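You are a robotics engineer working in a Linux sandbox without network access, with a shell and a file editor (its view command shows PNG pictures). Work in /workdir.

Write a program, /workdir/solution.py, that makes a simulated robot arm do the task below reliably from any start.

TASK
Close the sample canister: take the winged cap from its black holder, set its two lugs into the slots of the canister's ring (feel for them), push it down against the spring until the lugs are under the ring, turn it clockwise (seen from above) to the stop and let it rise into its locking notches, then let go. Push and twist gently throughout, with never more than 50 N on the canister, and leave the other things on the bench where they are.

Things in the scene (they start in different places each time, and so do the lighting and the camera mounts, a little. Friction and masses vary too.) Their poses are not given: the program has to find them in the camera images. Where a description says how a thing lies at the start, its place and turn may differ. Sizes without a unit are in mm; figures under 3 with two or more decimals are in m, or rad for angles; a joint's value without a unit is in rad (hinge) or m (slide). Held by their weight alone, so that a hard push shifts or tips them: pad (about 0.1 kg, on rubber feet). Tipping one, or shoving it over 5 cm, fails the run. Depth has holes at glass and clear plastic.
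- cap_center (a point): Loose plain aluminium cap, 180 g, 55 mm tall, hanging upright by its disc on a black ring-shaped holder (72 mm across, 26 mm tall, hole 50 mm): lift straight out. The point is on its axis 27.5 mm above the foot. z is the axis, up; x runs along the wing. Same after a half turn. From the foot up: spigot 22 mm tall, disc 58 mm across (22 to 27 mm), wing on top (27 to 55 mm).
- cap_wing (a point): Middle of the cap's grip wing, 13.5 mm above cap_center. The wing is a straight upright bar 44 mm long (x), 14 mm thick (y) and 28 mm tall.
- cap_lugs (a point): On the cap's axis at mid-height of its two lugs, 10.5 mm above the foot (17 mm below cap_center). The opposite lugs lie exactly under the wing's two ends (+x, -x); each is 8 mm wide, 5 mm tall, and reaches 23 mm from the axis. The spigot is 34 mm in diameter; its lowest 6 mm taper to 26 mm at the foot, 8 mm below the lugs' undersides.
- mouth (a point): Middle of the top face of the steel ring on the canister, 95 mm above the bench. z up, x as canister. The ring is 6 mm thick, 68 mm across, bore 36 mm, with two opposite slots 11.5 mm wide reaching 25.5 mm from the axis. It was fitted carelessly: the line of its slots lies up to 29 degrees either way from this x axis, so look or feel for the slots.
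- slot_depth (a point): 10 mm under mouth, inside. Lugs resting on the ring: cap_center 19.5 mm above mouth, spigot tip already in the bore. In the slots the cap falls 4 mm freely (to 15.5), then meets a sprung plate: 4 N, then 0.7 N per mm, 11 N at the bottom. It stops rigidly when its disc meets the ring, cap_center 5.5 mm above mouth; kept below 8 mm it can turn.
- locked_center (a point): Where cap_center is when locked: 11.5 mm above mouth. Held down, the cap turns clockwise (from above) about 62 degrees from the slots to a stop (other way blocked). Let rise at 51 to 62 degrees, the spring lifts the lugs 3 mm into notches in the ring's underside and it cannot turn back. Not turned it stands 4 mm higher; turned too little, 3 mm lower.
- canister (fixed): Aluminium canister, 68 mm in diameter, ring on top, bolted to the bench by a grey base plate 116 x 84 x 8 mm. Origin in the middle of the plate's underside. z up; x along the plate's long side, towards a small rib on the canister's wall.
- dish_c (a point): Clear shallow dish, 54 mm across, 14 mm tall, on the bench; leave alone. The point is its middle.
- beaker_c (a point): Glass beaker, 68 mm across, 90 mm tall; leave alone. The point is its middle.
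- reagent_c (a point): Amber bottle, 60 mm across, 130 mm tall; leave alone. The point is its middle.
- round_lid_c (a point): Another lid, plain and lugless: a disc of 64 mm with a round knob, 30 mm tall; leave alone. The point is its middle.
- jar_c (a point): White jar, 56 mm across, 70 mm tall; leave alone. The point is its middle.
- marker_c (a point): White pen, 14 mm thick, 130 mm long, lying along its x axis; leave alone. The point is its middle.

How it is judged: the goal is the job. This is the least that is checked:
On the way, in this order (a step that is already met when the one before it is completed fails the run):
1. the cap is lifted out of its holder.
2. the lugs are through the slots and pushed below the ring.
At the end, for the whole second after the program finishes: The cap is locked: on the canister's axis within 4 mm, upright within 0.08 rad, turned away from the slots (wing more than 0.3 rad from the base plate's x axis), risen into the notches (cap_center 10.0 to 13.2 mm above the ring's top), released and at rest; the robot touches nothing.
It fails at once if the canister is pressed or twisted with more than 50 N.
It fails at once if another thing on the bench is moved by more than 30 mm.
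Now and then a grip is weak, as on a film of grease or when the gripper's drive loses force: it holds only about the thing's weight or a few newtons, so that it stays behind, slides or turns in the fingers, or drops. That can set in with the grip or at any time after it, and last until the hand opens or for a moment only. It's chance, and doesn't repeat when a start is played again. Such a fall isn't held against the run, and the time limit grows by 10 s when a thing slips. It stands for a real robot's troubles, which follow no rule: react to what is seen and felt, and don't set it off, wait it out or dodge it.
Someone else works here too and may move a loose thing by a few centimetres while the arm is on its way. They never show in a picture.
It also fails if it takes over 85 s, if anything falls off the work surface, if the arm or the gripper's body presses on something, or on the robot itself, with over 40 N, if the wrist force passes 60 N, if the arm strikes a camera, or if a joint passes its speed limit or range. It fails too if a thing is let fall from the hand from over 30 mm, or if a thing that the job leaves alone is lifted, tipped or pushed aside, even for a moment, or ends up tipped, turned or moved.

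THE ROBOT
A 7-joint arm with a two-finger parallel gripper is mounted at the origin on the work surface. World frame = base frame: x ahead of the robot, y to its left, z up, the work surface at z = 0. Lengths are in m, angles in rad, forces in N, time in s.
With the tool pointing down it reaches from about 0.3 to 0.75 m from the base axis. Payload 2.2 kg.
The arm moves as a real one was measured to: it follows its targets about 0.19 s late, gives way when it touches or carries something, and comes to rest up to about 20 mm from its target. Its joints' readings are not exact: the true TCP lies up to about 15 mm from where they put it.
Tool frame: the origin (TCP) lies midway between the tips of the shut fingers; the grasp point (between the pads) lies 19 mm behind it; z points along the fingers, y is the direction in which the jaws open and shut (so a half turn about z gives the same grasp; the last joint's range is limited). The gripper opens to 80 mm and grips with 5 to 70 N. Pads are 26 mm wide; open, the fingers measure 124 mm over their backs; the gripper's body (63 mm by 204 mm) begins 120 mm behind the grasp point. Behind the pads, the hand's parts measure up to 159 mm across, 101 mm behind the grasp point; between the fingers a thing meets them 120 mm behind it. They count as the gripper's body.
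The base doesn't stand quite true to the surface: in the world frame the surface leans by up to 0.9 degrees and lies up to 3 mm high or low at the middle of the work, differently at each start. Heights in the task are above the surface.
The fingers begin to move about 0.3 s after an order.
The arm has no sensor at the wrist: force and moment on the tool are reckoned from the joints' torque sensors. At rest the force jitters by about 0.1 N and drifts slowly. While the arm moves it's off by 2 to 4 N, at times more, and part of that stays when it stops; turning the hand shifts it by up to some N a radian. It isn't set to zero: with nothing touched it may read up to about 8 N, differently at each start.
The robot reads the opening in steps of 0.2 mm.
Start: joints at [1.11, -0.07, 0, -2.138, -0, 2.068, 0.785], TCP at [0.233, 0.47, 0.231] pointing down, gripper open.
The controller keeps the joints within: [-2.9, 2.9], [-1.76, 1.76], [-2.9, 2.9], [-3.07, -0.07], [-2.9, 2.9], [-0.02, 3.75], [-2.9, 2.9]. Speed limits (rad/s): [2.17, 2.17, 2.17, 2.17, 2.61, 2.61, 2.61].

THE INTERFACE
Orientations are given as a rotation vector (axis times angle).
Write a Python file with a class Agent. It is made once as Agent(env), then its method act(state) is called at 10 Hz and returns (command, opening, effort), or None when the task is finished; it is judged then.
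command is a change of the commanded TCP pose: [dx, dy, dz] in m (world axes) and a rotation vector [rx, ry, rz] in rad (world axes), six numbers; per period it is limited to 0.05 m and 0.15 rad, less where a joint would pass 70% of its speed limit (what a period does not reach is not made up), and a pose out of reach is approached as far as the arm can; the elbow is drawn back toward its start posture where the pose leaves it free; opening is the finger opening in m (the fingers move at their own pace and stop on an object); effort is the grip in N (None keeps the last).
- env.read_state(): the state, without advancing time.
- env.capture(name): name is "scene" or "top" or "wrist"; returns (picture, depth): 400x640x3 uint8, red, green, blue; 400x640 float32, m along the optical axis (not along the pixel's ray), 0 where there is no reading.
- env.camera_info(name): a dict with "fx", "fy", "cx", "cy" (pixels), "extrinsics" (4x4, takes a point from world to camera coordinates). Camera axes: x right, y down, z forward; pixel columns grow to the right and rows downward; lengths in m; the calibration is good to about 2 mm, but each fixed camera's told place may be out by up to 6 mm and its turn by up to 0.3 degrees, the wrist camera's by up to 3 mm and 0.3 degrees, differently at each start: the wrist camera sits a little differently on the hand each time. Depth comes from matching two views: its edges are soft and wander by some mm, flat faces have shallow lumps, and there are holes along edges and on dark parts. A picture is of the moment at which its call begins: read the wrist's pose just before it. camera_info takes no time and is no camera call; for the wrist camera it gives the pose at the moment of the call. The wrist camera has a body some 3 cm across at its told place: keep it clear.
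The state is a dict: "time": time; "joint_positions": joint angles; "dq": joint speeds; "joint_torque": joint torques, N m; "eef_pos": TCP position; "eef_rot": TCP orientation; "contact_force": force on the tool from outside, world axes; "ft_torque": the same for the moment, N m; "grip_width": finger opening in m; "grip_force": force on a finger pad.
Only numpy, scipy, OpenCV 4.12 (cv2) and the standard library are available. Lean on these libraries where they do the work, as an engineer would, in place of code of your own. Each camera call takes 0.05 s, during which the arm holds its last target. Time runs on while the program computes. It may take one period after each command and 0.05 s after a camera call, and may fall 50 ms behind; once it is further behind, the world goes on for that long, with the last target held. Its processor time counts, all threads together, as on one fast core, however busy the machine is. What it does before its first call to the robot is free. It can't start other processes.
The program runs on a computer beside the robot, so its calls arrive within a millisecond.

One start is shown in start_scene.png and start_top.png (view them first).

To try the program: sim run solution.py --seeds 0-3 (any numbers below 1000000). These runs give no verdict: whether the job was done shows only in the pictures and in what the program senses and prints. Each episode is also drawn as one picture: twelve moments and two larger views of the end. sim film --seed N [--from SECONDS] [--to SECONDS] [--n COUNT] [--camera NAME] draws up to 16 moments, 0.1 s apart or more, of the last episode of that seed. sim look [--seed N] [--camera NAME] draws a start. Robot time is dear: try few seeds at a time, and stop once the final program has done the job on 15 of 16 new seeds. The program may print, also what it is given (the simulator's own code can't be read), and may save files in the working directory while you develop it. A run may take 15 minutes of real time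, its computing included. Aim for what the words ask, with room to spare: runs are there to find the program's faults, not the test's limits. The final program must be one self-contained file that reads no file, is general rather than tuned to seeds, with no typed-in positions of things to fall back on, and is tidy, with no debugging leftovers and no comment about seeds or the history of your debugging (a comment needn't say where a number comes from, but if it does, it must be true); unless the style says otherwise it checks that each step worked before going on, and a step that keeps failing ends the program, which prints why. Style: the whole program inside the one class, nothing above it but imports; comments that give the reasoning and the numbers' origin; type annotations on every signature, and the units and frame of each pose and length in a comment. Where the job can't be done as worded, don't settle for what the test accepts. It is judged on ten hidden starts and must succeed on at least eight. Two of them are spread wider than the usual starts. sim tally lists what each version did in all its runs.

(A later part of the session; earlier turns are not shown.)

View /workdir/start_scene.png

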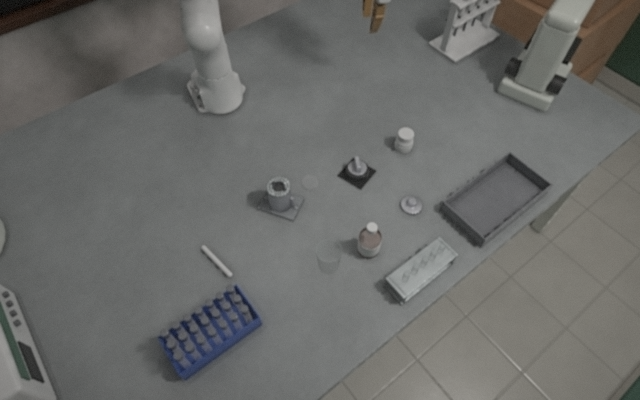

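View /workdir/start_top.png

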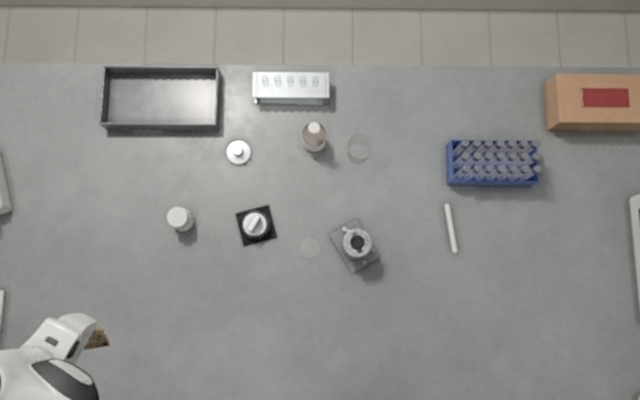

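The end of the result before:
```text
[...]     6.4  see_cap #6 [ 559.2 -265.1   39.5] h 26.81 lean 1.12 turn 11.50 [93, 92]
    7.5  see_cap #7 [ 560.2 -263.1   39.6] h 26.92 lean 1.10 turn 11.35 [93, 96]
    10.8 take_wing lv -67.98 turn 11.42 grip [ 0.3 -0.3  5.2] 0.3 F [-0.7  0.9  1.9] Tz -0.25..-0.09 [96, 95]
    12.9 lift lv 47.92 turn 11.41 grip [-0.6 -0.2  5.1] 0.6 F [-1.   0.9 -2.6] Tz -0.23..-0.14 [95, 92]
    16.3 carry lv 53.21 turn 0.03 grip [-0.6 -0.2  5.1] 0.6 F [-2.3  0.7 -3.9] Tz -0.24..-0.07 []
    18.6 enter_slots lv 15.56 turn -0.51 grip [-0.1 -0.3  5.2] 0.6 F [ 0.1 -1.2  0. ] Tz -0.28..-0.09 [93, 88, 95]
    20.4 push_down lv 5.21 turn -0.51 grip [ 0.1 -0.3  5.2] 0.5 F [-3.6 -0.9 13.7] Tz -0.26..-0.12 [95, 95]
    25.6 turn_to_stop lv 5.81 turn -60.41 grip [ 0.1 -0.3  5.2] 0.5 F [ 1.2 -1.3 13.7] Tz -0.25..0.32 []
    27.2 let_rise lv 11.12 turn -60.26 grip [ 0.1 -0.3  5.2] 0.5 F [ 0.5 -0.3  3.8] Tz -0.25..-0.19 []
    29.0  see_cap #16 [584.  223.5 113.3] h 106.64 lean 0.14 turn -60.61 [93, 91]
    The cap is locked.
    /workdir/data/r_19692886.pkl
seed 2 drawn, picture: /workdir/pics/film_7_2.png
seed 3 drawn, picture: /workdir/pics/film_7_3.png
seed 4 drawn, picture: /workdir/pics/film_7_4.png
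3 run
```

```bash
cd /workdir; cat > dev/tr.py <<'E'
import pickle,numpy as np,sys
from scipy.spatial.transform import Rotation as R
np.set_printoptions(precision=1,suppress=True,linewidth=200)
log,_=pickle.load(open(sys.argv[1],'rb'))
a=list(map(float,sys.argv[2:]))
for l in log:
  if any(a[i]<=l['time']<=a[i+1] for i in range(0,len(a),2)):
    M=l['mouth']; r=R.from_rotvec(l['eef_rot']); c=M[:3,:3].T@(l['eef_pos']+r.apply(l['grip'][:3,3])-M[:3,3])
    ref=np.linalg.inv(M)@l['ref']@l['grip']
    print('%.2f'%l['time'],l['phase'][:8],'cap',c*1e3,'ref %.1f'%(ref[2,3]*1e3),'turn %.1f/%.1f'%(np.degrees(l['turn']),np.degrees(np.arctan2(ref[1,0],ref[0,0]))),'tilt',np.degrees((r*R.from_matrix(l['ref'][:3,:3]).inv()).as_rotvec()[:2]),'F',l['f'],'Tz %.2f'%l['ft_torque'][2],'w %.1f %.0f'%(l['grip_width']*1e3,l['grip_force']))
E
python3 dev/tr.py data/r_19697536.pkl 14 17.5 25.3 29.7; echo; python3 dev/tr.py data/r_19695808.pkl 15.3 17.2 24.8 29.3
```

```text
14.00 enter_sl cap [ 1.1  0.8 51. ] ref 50.9 turn 0.0/-0.0 tilt [-0.3  1.2] F [ 0.9  0.3 -3.7] Tz 0.04 w 11.7 50
14.15 enter_sl cap [ 0.7  0.9 50.8] ref 48.8 turn 0.0/-0.0 tilt [-0.2  0.8] F [ 1.2  0.5 -3.4] Tz 0.05 w 11.7 50
14.25 enter_sl cap [ 0.1  0.8 51. ] ref 45.8 turn 0.1/-0.0 tilt [-0.2  0.6] F [ 1.4  0.6 -3.4] Tz 0.07 w 11.7 50
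14.35 enter_sl cap [-0.5  0.6 50.8] ref 42.4 turn 0.1/-0.0 tilt [-0.2  0.5] F [ 1.1  0.9 -3.3] Tz 0.05 w 11.7 50
14.45 enter_sl cap [-0.7  0.3 49.7] ref 38.9 turn 0.1/-0.0 tilt [-0.2  0.4] F [ 1.1  1.  -3. ] Tz 0.03 w 11.7 50
14.55 enter_sl cap [-0.8 -0.3 47.9] ref 35.9 turn 0.0/-0.0 tilt [-0.2  0.3] F [ 1.   1.2 -2.8] Tz 0.01 w 11.7 50
14.65 enter_sl cap [-1.1 -1.1 45.5] ref 33.8 turn -0.0/-0.0 tilt [-0.1  0.1] F [ 1.5  1.5 -2.2] Tz 0.04 w 11.7 50
14.75 enter_sl cap [-1.7 -1.9 42.8] ref 33.0 turn -0.1/0.0 tilt [-0.1  0. ] F [ 1.2  1.2 -3. ] Tz 0.03 w 11.7 50
14.85 enter_sl cap [-2.4 -2.2 39.8] ref 33.0 turn -0.1/0.0 tilt [-0.1  0. ] F [ 0.2  0.9 -2.8] Tz -0.03 w 11.7 50
14.95 enter_sl cap [-2.6 -1.9 36.8] ref 33.0 turn -0.0/0.0 tilt [-0.   0.1] F [ 0.4  1.  -2.6] Tz -0.02 w 11.7 50
15.05 enter_sl cap [-2.4 -1.3 34.2] ref 33.0 turn -0.0/0.0 tilt [0.  0.1] F [-0.4  1.7 -2.2] Tz -0.10 w 11.7 50
15.15 enter_sl cap [-2.3 -1.1 32.3] ref 33.0 turn -0.0/0.0 tilt [0.  0.2] F [-1.2  1.6 -2.2] Tz -0.15 w 11.7 50
15.25 enter_sl cap [-2.  -1.1 31.7] ref 33.0 turn -0.1/0.0 tilt [0.  0.2] F [-1.1  1.5 -2.2] Tz -0.15 w 11.7 50
15.35 enter_sl cap [-1.8 -1.2 31.7] ref 33.0 turn -0.1/0.0 tilt [0.  0.2] F [-1.2  1.7 -2. ] Tz -0.14 w 11.7 50
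15.45 enter_sl cap [-1.7 -1.1 31.8] ref 33.0 turn -0.1/0.0 tilt [0.1 0.1] F [-1.1  1.6 -1.9] Tz -0.14 w 11.7 50
15.55 enter_sl cap [-1.7 -0.9 31.8] ref 33.0 turn -0.1/0.0 tilt [0.1 0.1] F [-1.2  1.8 -1.6] Tz -0.15 w 11.7 50
15.65 enter_sl cap [-1.8 -0.7 31.8] ref 33.0 turn -0.0/0.0 tilt [0.1 0.1] F [-1.3  1.9 -1.8] Tz -0.18 w 11.7 50
15.75 enter_sl cap [-1.9 -0.6 31.8] ref 33.0 turn -0.0/0.0 tilt [0.1 0.1] F [-1.4  1.7 -1.8] Tz -0.17 w 11.7 50
15.85 enter_sl cap [-1.8 -0.5 31.9] ref 33.0 turn -0.0/0.0 tilt [0.1 0.1] F [-1.4  1.9 -1.8] Tz -0.15 w 11.7 50
15.95 enter_sl cap [-1.5 -0.6 32. ] ref 33.0 turn -0.0/0.0 tilt [0.1 0.1] F [-1.5  2.  -1.7] Tz -0.19 w 11.7 50
16.05 enter_sl cap [-1.1 -0.5 32.3] ref 31.0 turn -0.1/0.0 tilt [0.1 0. ] F [0. 0. 0.] Tz -0.18 w 11.7 50
16.15 enter_sl cap [-0.9 -0.3 32.6] ref 29.0 turn -0.1/0.0 tilt [0.1 0. ] F [ 0.1 -0.  -0.1] Tz -0.19 w 11.7 50
16.25 enter_sl cap [-0.9 -0.2 32.6] ref 27.0 turn -0.1/0.0 tilt [0.1 0. ] F [ 0.3 -0.2 -0.1] Tz -0.16 w 11.7 50
16.35 enter_sl cap [-0.9 -0.  32.6] ref 25.0 turn -0.0/0.0 tilt [ 0.1 -0. ] F [ 0.4 -0.1 -0.1] Tz -0.15 w 11.7 50
16.45 enter_sl cap [-0.6  0.1 32.3] ref 23.0 turn -0.0/0.0 tilt [ 0.1 -0. ] F [ 0.5  0.1 -0.2] Tz -0.15 w 11.7 50
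16.55 enter_sl cap [-0.1  0.3 30.9] ref 21.0 turn 0.0/0.0 tilt [ 0.1 -0.1] F [ 1.  -0.4  0.4] Tz -0.12 w 11.7 50
16.65 enter_sl cap [ 0.6  0.6 28.1] ref 19.0 turn 0.0/0.0 tilt [ 0.1 -0.1] F [ 0.6 -0.4  0.1] Tz -0.14 w 11.7 50
16.75 enter_sl cap [ 1.   0.8 24.4] ref 17.0 turn 0.0/0.0 tilt [ 0.1 -0. ] F [ 0.5 -1.5 -0.4] Tz -0.10 w 11.7 50
16.85 enter_sl cap [ 0.7  1.2 21.7] ref 15.0 turn 0.0/0.0 tilt [0.1 0.1] F [-0.9 -1.8  2.4] Tz -0.12 w 11.7 50
16.95 enter_sl cap [ 0.3  1.4 21.3] ref 13.0 turn -0.0/0.0 tilt [0.  0.1] F [-1.1 -2.2  3.2] Tz -0.09 w 11.7 50
17.05 enter_sl cap [ 0.4  1.4 21.3] ref 11.0 turn -0.0/0.0 tilt [0.  0.1] F [-1.5 -2.2  4. ] Tz -0.09 w 11.7 50
17.15 enter_sl cap [ 0.3  1.5 21.2] ref 9.0 turn -0.0/0.0 tilt [0.  0.1] F [-2.  -2.2  5.2] Tz -0.10 w 11.7 50
17.25 enter_sl cap [ 0.3  1.5 21.1] ref 7.0 turn -0.0/0.0 tilt [0.  0.1] F [-2.6 -2.5  6.8] Tz -0.11 w 11.7 50
17.35 enter_sl cap [ 0.6  1.5 21.3] ref 10.3 turn -0.1/0.0 tilt [0.  0.1] F [-3.2 -2.5  8.3] Tz -0.12 w 11.7 50
17.50 enter_sl cap [ 0.5  1.6 21.2] ref 13.3 turn -0.1/0.0 tilt [0.  0.1] F [-3.5 -2.7  9.2] Tz -0.11 w 11.7 50
25.30 turn_to_ cap [1.  0.8 5.5] ref -13.0 turn -45.6/-52.7 tilt [-0.8 -0.8] F [-6.6 -1.8 18.9] Tz 0.20 w 11.7 50
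25.40 turn_to_ cap [1.  0.8 5.5] ref -13.0 turn -47.9/-53.4 tilt [-0.7 -0.8] F [-6.9 -2.3 19.7] Tz 0.20 w 11.7 50
25.50 turn_to_ cap [1.  0.8 5.5] ref -13.0 turn -50.2/-54.1 tilt [-0.7 -0.9] F [-7.6 -1.9 20.7] Tz 0.16 w 11.7 50
25.60 turn_to_ cap [1.  0.8 5.6] ref -13.0 turn -51.8/-54.8 tilt [-0.7 -0.9] F [-7.1 -2.5 21.1] Tz 0.22 w 11.7 50
25.70 turn_to_ cap [1.  0.8 5.5] ref -13.0 turn -52.8/-55.5 tilt [-0.6 -0.9] F [-7.1 -2.4 20.9] Tz 0.22 w 11.7 50
25.80 turn_to_ cap [1.  0.8 5.6] ref -13.0 turn -53.6/-56.1 tilt [-0.6 -0.9] F [-6.7 -2.  20.8] Tz 0.20 w 11.7 50
25.90 turn_to_ cap [1.  0.8 5.5] ref -13.0 turn -54.4/-56.8 tilt [-0.6 -1. ] F [-6.2 -2.2 20.7] Tz 0.23 w 11.7 50
26.00 turn_to_ cap [1.  0.8 5.6] ref -13.0 turn -55.1/-57.5 tilt [-0.6 -1. ] F [-5.8 -1.8 21. ] Tz 0.21 w 11.7 50
26.10 turn_to_ cap [1.  0.8 5.6] ref -13.0 turn -55.8/-58.2 tilt [-0.6 -1. ] F [-5.3 -2.1 20.5] Tz 0.23 w 11.7 50
26.20 turn_to_ cap [1.  0.8 5.6] ref -13.0 turn -56.5/-58.9 tilt [-0.6 -1. ] F [-5.5 -2.5 20.5] Tz 0.27 w 11.7 50
26.30 turn_to_ cap [0.9 0.8 5.6] ref -13.0 turn -57.2/-59.6 tilt [-0.6 -1. ] F [-5.8 -2.5 19.6] Tz 0.27 w 11.7 50
26.40 turn_to_ cap [1.  0.8 5.6] ref -13.0 turn -57.9/-60.3 tilt [-0.6 -1. ] F [-6.1 -2.4 19.3] Tz 0.24 w 11.7 50
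26.50 turn_to_ cap [0.9 0.7 5.6] ref -13.0 turn -58.6/-61.0 tilt [-0.6 -1. ] F [-5.9 -2.5 18.9] Tz 0.25 w 11.7 50
26.60 turn_to_ cap [1.  0.7 5.6] ref -13.0 turn -59.3/-61.7 tilt [-0.6 -1. ] F [-6.2 -3.3 18.5] Tz 0.31 w 11.7 50
26.70 turn_to_ cap [0.9 0.7 5.6] ref -13.0 turn -60.0/-62.3 tilt [-0.6 -1. ] F [-6.3 -3.7 18.6] Tz 0.33 w 11.7 50
26.80 turn_to_ cap [0.9 0.6 5.6] ref -13.0 turn -60.6/-63.0 tilt [-0.6 -1. ] F [-6.4 -3.6 18.9] Tz 0.39 w 11.7 50
26.90 turn_to_ cap [0.8 0.5 5.6] ref -13.0 turn -61.3/-63.7 tilt [-0.6 -1. ] F [-6.6 -3.7 19.4] Tz 0.43 w 11.7 50
27.00 turn_to_ cap [0.6 0.5 5.6] ref -13.0 turn -61.9/-64.4 tilt [-0.7 -0.9] F [-6.7 -3.1 19. ] Tz 0.39 w 11.7 50
27.10 turn_to_ cap [0.4 0.4 5.6] ref -13.0 turn -62.6/-65.1 tilt [-0.7 -0.9] F [-6.8 -3.2 19. ] Tz 0.40 w 11.7 50
27.20 turn_to_ cap [0.2 0.4 5.6] ref -13.0 turn -63.2/-65.8 tilt [-0.7 -0.9] F [-6.3 -3.2 18.5] Tz 0.49 w 11.7 50
27.30 turn_to_ cap [0.2 0.3 5.6] ref -13.0 turn -63.7/-60.3 tilt [-0.5 -0.9] F [-6.4 -3.1 18.7] Tz 0.65 w 11.8 50
27.40 turn_to_ cap [0.2 0.3 5.6] ref -13.0 turn -64.0/-60.3 tilt [-0.5 -0.9] F [-6.6 -2.8 18.3] Tz 0.70 w 11.8 50
27.50 turn_to_ cap [0.2 0.4 5.6] ref -13.0 turn -63.1/-60.3 tilt [-0.7 -1. ] F [-5.5 -3.  18.5] Tz 0.35 w 11.7 50
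27.60 turn_to_ cap [0.2 0.6 5.7] ref -13.0 turn -62.4/-60.3 tilt [-0.7 -1. ] F [-5.7 -2.5 18. ] Tz 0.20 w 11.7 50
27.70 turn_to_ cap [0.2 0.6 5.7] ref -13.0 turn -62.2/-60.3 tilt [-0.7 -1. ] F [-5.2 -2.1 17.7] Tz 0.11 w 11.7 50
27.80 turn_to_ cap [0.3 0.7 5.8] ref -13.0 turn -61.2/-60.3 tilt [-0.8 -1. ] F [-3.1 -0.6 15.4] Tz 0.08 w 11.7 50
27.90 turn_to_ cap [0.4 0.8 5.8] ref -13.0 turn -60.3/-60.3 tilt [-0.8 -1. ] F [-2.8 -0.8 14.3] Tz 0.11 w 11.7 50
28.00 let_rise cap [0.5 0.9 5.8] ref -11.0 turn -59.9/-60.3 tilt [-0.8 -1. ] F [-2.8 -0.5 14.6] Tz 0.10 w 11.7 50
28.10 let_rise cap [0.6 0.9 5.9] ref -9.0 turn -59.9/-60.3 tilt [-0.8 -1. ] F [-2.9 -0.6 14.5] Tz 0.06 w 11.7 50
28.20 let_rise cap [0.6 0.9 5.9] ref -7.0 turn -59.9/-60.3 tilt [-0.8 -1. ] F [-3.2 -0.6 14.2] Tz 0.10 w 11.7 50
28.30 let_rise cap [0.6 1.  5.9] ref -5.0 turn -59.9/-60.3 tilt [-0.8 -1. ] F [-3.5 -0.6 13.8] Tz 0.08 w 11.7 50
28.40 let_rise cap [0.6 1.  6. ] ref -3.0 turn -59.9/-60.3 tilt [-0.8 -1. ] F [-3.7 -0.7 13.3] Tz 0.10 w 11.7 50
28.50 let_rise cap [0.7 1.  6. ] ref -1.0 turn -59.9/-60.3 tilt [-0.8 -1. ] F [-3.9 -0.9 12.9] Tz 0.10 w 11.7 50
28.60 let_rise cap [0.7 1.1 6. ] ref 1.0 turn -59.9/-60.3 tilt [-0.8 -1. ] F [-4.2 -1.  12.5] Tz 0.11 w 11.7 50
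28.70 let_rise cap [0.7 1.1 6.1] ref 3.0 turn -59.9/-60.3 tilt [-0.8 -1. ] F [-3.6 -1.1 11.4] Tz 0.13 w 11.7 50
28.80 let_rise cap [0.8 1.1 6.4] ref 5.0 turn -59.9/-60.3 tilt [-0.8 -0.9] F [-3.4 -1.  11.3] Tz 0.13 w 11.7 50
28.90 let_rise cap [0.8 1.1 6.9] ref 7.0 turn -59.9/-60.3 tilt [-0.9 -0.9] F [-3.4 -0.6 10.7] Tz 0.09 w 11.7 50
29.00 let_rise cap [0.8 1.1 7.5] ref 9.0 turn -59.9/-60.3 tilt [-0.9 -0.8] F [-3.3 -0.4  9.8] Tz 0.10 w 11.7 50
29.10 let_rise cap [0.9 1.1 8.1] ref 11.0 turn -59.9/-60.3 tilt [-0.9 -0.7] F [-3.1 -0.7  9.1] Tz 0.13 w 11.7 50
29.20 let_rise cap [0.9 1.1 8.7] ref 13.0 turn -59.9/-60.3 tilt [-1.  -0.6] F [-3.1 -1.   8.7] Tz 0.15 w 11.7 50
29.30 let_rise cap [1.  1.1 9.2] ref 15.0 turn -59.9/-60.3 tilt [-1.  -0.6] F [-3.3 -0.9  7.7] Tz 0.15 w 11.7 50
29.40 let_rise cap [ 1.   1.1 10. ] ref 15.0 turn -59.9/-60.3 tilt [-1.  -0.5] F [-3.5 -0.4  7.2] Tz 0.12 w 11.7 50
29.50 let_rise cap [ 1.   1.1 10.8] ref 15.0 turn -59.9/-60.3 tilt [-1.1 -0.5] F [-2.2 -1.   4.3] Tz 0.15 w 11.7 50
29.60 let_rise cap [ 1.   1.1 10.8] ref 15.0 turn -59.9/-60.3 tilt [-1.1 -0.5] F [-2.3 -1.   4.7] Tz 0.15 w 11.7 50
29.70 let_rise cap [ 1.   1.1 10.8] ref 15.0 turn -59.9/-60.3 tilt [-1.1 -0.5] F [-2.2 -0.9  4.7] Tz 0.13 w 11.7 50

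15.35 enter_sl cap [-2.   1.  31.6] ref 33.0 turn -0.0/0.0 tilt [-0.1  0.2] F [-1.1 -1.  -1. ] Tz -0.06 w 11.7 50
15.45 enter_sl cap [-2.2  0.5 31.7] ref 33.0 turn -0.0/0.0 tilt [-0.1  0.1] F [-1.  -1.3 -1.3] Tz -0.08 w 11.7 50
15.55 enter_sl cap [-2.4  0.1 31.7] ref 33.0 turn -0.1/0.0 tilt [-0.1  0.1] F [-0.8 -1.2 -1.6] Tz -0.06 w 11.7 50
15.65 enter_sl cap [-2.3  0.1 31.8] ref 33.0 turn -0.1/0.0 tilt [-0.1  0.1] F [-0.7 -1.  -1.3] Tz -0.05 w 11.7 50
15.75 enter_sl cap [-2.   0.4 31.9] ref 33.0 turn -0.1/0.0 tilt [-0.   0.1] F [-0.1 -1.1 -1.5] Tz -0.06 w 11.7 50
15.85 enter_sl cap [-1.5  0.7 32.2] ref 33.0 turn -0.0/0.0 tilt [-0.1  0. ] F [-0.  -1.3 -1.4] Tz -0.06 w 11.7 50
15.95 enter_sl cap [-1.   0.9 32.5] ref 31.0 turn -0.0/-0.0 tilt [-0.1 -0. ] F [0. 0. 0.] Tz -0.08 w 11.7 50
16.05 enter_sl cap [-0.7  0.7 32.7] ref 29.0 turn -0.0/-0.0 tilt [-0.1 -0. ] F [ 0.  -0.2 -0.4] Tz -0.08 w 11.7 50
16.15 enter_sl cap [-0.8  0.4 32.8] ref 27.0 turn -0.0/-0.0 tilt [-0.  -0.1] F [-0.2 -0.2 -0.3] Tz -0.08 w 11.7 50
16.25 enter_sl cap [-0.9  0.  32.7] ref 25.0 turn -0.0/-0.0 tilt [-0.  -0.1] F [-0.3 -0.1  0.1] Tz -0.07 w 11.7 50
16.35 enter_sl cap [-0.7 -0.2 31.9] ref 23.0 turn -0.0/-0.0 tilt [-0.  -0.1] F [-0.2 -0.2  0.2] Tz -0.08 w 11.7 50
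16.45 enter_sl cap [-0.  -0.4 30.1] ref 21.0 turn -0.0/-0.0 tilt [-0.  -0.1] F [-0.6 -0.2  0.9] Tz -0.07 w 11.7 50
16.55 enter_sl cap [ 0.7 -0.4 27.3] ref 19.0 turn -0.0/-0.0 tilt [-0.  -0.1] F [-0.7  0.1  0. ] Tz -0.09 w 11.7 50
16.65 enter_sl cap [ 1.2 -0.3 24. ] ref 17.0 turn 0.0/-0.0 tilt [-0. -0.] F [-1.1  0.5 -0.1] Tz -0.06 w 11.7 50
16.75 enter_sl cap [ 0.8  0.  21.8] ref 15.0 turn 0.0/-0.0 tilt [0.  0.1] F [-3.7  0.9  4.9] Tz -0.05 w 11.7 50
16.85 enter_sl cap [ 0.9  0.  21.9] ref 13.0 turn 0.0/-0.0 tilt [0.  0.1] F [-3.8  1.   4. ] Tz -0.05 w 11.7 50
16.95 enter_sl cap [ 0.8  0.  21.8] ref 11.0 turn 0.0/-0.0 tilt [0.1 0.1] F [-4.   1.2  5.3] Tz -0.06 w 11.7 50
17.05 enter_sl cap [ 0.8  0.  21.7] ref 9.0 turn 0.0/-0.0 tilt [0.1 0.1] F [-4.3  1.4  6.5] Tz -0.03 w 11.7 50
17.15 enter_sl cap [ 1.   0.2 21.7] ref 12.0 turn 0.0/-0.0 tilt [0.1 0.1] F [-4.8  1.5  8.1] Tz -0.05 w 11.7 50
24.80 turn_to_ cap [2.  1.1 5.5] ref -11.0 turn -46.8/-53.4 tilt [-0.4 -0.2] F [-6.6 -0.9 13.7] Tz 0.15 w 11.7 50
24.90 turn_to_ cap [2.  1.  5.5] ref -11.0 turn -49.0/-54.1 tilt [-0.4 -0.2] F [-6.9 -0.5 14.2] Tz 0.14 w 11.7 50
25.00 turn_to_ cap [2.  1.  5.5] ref -11.0 turn -50.6/-54.8 tilt [-0.4 -0.3] F [-7.2  0.1 14.5] Tz 0.19 w 11.7 50
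25.10 turn_to_ cap [2.  0.9 5.5] ref -11.0 turn -51.6/-55.5 tilt [-0.4 -0.3] F [-7.4  0.7 14.9] Tz 0.18 w 11.7 50
25.20 turn_to_ cap [2.  0.9 5.5] ref -11.0 turn -52.4/-56.1 tilt [-0.4 -0.3] F [-7.5  0.8 15. ] Tz 0.19 w 11.7 50
25.30 turn_to_ cap [2.1 0.9 5.5] ref -11.0 turn -53.2/-56.8 tilt [-0.4 -0.3] F [-6.9  0.8 14.5] Tz 0.21 w 11.7 50
25.40 turn_to_ cap [2.1 0.9 5.5] ref -11.0 turn -53.9/-57.5 tilt [-0.4 -0.3] F [-7.1  0.6 14.7] Tz 0.21 w 11.7 50
25.50 turn_to_ cap [2.1 1.  5.5] ref -11.0 turn -54.5/-58.2 tilt [-0.5 -0.3] F [-7.   0.6 14.7] Tz 0.23 w 11.7 50
25.60 turn_to_ cap [2.1 1.  5.5] ref -11.0 turn -55.2/-58.9 tilt [-0.5 -0.3] F [-6.9  0.4 14.3] Tz 0.23 w 11.7 50
25.70 turn_to_ cap [2.1 1.  5.5] ref -11.0 turn -55.9/-59.6 tilt [-0.5 -0.3] F [-6.9  0.  15. ] Tz 0.20 w 11.7 50
25.80 turn_to_ cap [2.2 1.  5.5] ref -11.0 turn -56.6/-60.3 tilt [-0.5 -0.3] F [-7.2  0.5 15.3] Tz 0.18 w 11.7 50
25.90 turn_to_ cap [2.2 1.  5.5] ref -11.0 turn -57.3/-61.0 tilt [-0.5 -0.3] F [-6.8  0.1 14.9] Tz 0.19 w 11.7 50
26.00 turn_to_ cap [2.2 1.  5.5] ref -11.0 turn -58.1/-61.7 tilt [-0.5 -0.3] F [-6.5  0.5 14. ] Tz 0.16 w 11.7 50
26.10 turn_to_ cap [2.2 1.  5.5] ref -11.0 turn -58.8/-62.3 tilt [-0.5 -0.3] F [-6.6  0.7 14.1] Tz 0.18 w 11.7 50
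26.20 turn_to_ cap [2.2 1.  5.5] ref -11.0 turn -59.5/-63.0 tilt [-0.5 -0.3] F [-6.6  0.8 14.2] Tz 0.19 w 11.7 50
26.30 turn_to_ cap [2.2 1.  5.5] ref -11.0 turn -60.2/-63.7 tilt [-0.5 -0.3] F [-7.   0.9 14.1] Tz 0.17 w 11.7 50
26.40 turn_to_ cap [2.2 0.9 5.5] ref -11.0 turn -60.9/-64.4 tilt [-0.6 -0.3] F [-6.9  0.8 14.6] Tz 0.16 w 11.7 50
26.50 turn_to_ cap [2.2 0.8 5.5] ref -11.0 turn -61.5/-65.1 tilt [-0.6 -0.3] F [-7.2  1.3 14.7] Tz 0.22 w 11.7 50
26.60 turn_to_ cap [2.1 0.7 5.5] ref -11.0 turn -62.2/-65.8 tilt [-0.6 -0.3] F [-7.   0.8 14.8] Tz 0.23 w 11.7 50
26.70 turn_to_ cap [2.  0.7 5.4] ref -11.0 turn -62.8/-66.5 tilt [-0.6 -0.3] F [-7.   1.  14.7] Tz 0.33 w 11.7 50
26.80 turn_to_ cap [2.  0.6 5.4] ref -11.0 turn -63.3/-67.2 tilt [-0.7 -0.3] F [-6.8  0.5 14.1] Tz 0.46 w 11.7 50
26.90 turn_to_ cap [2.  0.6 5.4] ref -11.0 turn -63.7/-60.2 tilt [-0.5 -0.4] F [-6.4  0.3 14. ] Tz 0.55 w 11.7 50
27.00 turn_to_ cap [2.  0.6 5.5] ref -11.0 turn -64.0/-60.2 tilt [-0.6 -0.4] F [-6.   0.6 13.8] Tz 0.61 w 11.8 50
27.10 turn_to_ cap [2.  0.6 5.5] ref -11.0 turn -62.7/-60.2 tilt [-0.7 -0.3] F [-5.2  0.1 13.7] Tz 0.09 w 11.7 50
27.20 turn_to_ cap [2.  0.7 5.4] ref -11.0 turn -61.6/-60.2 tilt [-0.8 -0.3] F [-4.4 -0.2 13.2] Tz -0.11 w 11.7 50
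27.30 turn_to_ cap [2.  0.7 5.5] ref -11.0 turn -61.3/-60.2 tilt [-0.8 -0.3] F [-4.5 -0.5 13.1] Tz -0.18 w 11.7 50
27.40 turn_to_ cap [2.1 0.7 5.5] ref -11.0 turn -60.3/-60.2 tilt [-0.8 -0.3] F [-4.2 -0.3 13. ] Tz -0.17 w 11.7 50
27.50 turn_to_ cap [2.1 0.8 5.5] ref -11.0 turn -59.4/-60.2 tilt [-0.9 -0.2] F [-5.  -0.2 12.6] Tz -0.20 w 11.7 50
27.60 let_rise cap [2.1 0.8 5.5] ref -9.0 turn -59.3/-60.2 tilt [-0.9 -0.2] F [-5.1 -0.2 12.5] Tz -0.22 w 11.7 50
27.70 let_rise cap [2.1 0.8 5.5] ref -7.0 turn -59.3/-60.2 tilt [-0.9 -0.2] F [-5.1 -0.2 12.6] Tz -0.24 w 11.7 50
27.80 let_rise cap [2.1 0.8 5.5] ref -5.0 turn -59.3/-60.2 tilt [-0.9 -0.2] F [-5.2 -0.2 12.6] Tz -0.21 w 11.7 50
27.90 let_rise cap [2.1 0.8 5.5] ref -3.0 turn -59.3/-60.2 tilt [-0.9 -0.2] F [-5.2 -0.3 12.5] Tz -0.22 w 11.7 50
28.00 let_rise cap [2.2 0.8 5.5] ref -1.0 turn -59.3/-60.2 tilt [-0.9 -0.2] F [-5.  -0.3 11.4] Tz -0.21 w 11.7 50
28.10 let_rise cap [2.1 0.8 5.5] ref 1.0 turn -59.3/-60.2 tilt [-0.9 -0.2] F [-5.1 -0.3 10.4] Tz -0.19 w 11.7 50
28.20 let_rise cap [2.2 0.8 5.6] ref 3.0 turn -59.3/-60.2 tilt [-0.9 -0.3] F [-5.  -0.2  9.4] Tz -0.19 w 11.7 50
28.30 let_rise cap [2.2 0.8 5.6] ref 5.0 turn -59.3/-60.2 tilt [-0.9 -0.3] F [-5.  -0.4  8.2] Tz -0.17 w 11.7 50
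28.40 let_rise cap [2.2 0.8 5.7] ref 7.0 turn -59.3/-60.2 tilt [-0.9 -0.3] F [-5.2 -0.5  7.1] Tz -0.14 w 11.7 50
28.50 let_rise cap [2.3 0.8 5.7] ref 9.0 turn -59.3/-60.2 tilt [-0.9 -0.3] F [-5.4 -0.4  6.3] Tz -0.14 w 11.7 50
28.60 let_rise cap [2.3 0.8 5.8] ref 11.0 turn -59.3/-60.2 tilt [-0.9 -0.3] F [-5.5 -0.4  5.4] Tz -0.11 w 11.7 50
28.70 let_rise cap [2.4 0.8 6.1] ref 13.0 turn -59.3/-60.2 tilt [-0.9 -0.3] F [-5.5 -0.2  5. ] Tz -0.08 w 11.7 50
28.80 let_rise cap [2.4 0.8 6.7] ref 15.0 turn -59.3/-60.2 tilt [-0.9 -0.3] F [-5.3 -0.3  4.6] Tz -0.05 w 11.7 50
28.90 let_rise cap [2.3 0.8 7.9] ref 17.0 turn -59.3/-60.2 tilt [-0.9 -0.3] F [-4.5 -0.3  3.5] Tz -0.06 w 11.7 50
29.00 let_rise cap [2.3 0.8 9.3] ref 19.0 turn -59.3/-60.2 tilt [-0.9 -0.4] F [-4.2 -0.7  3.2] Tz -0.05 w 11.7 50
29.10 let_rise cap [ 2.3  0.8 10.6] ref 19.0 turn -59.3/-60.2 tilt [-1.  -0.4] F [-3.9 -0.6  2.3] Tz -0.03 w 11.7 50
29.20 let_rise cap [ 2.3  0.8 11.2] ref 19.0 turn -59.3/-60.2 tilt [-1.  -0.4] F [-2.3 -1.5 -3.3] Tz -0.02 w 11.7 50
29.30 let_rise cap [ 2.3  0.8 11.2] ref 19.0 turn -59.3/-60.2 tilt [-1.  -0.4] F [-2.3 -1.4 -2.9] Tz -0.04 w 11.7 50
```

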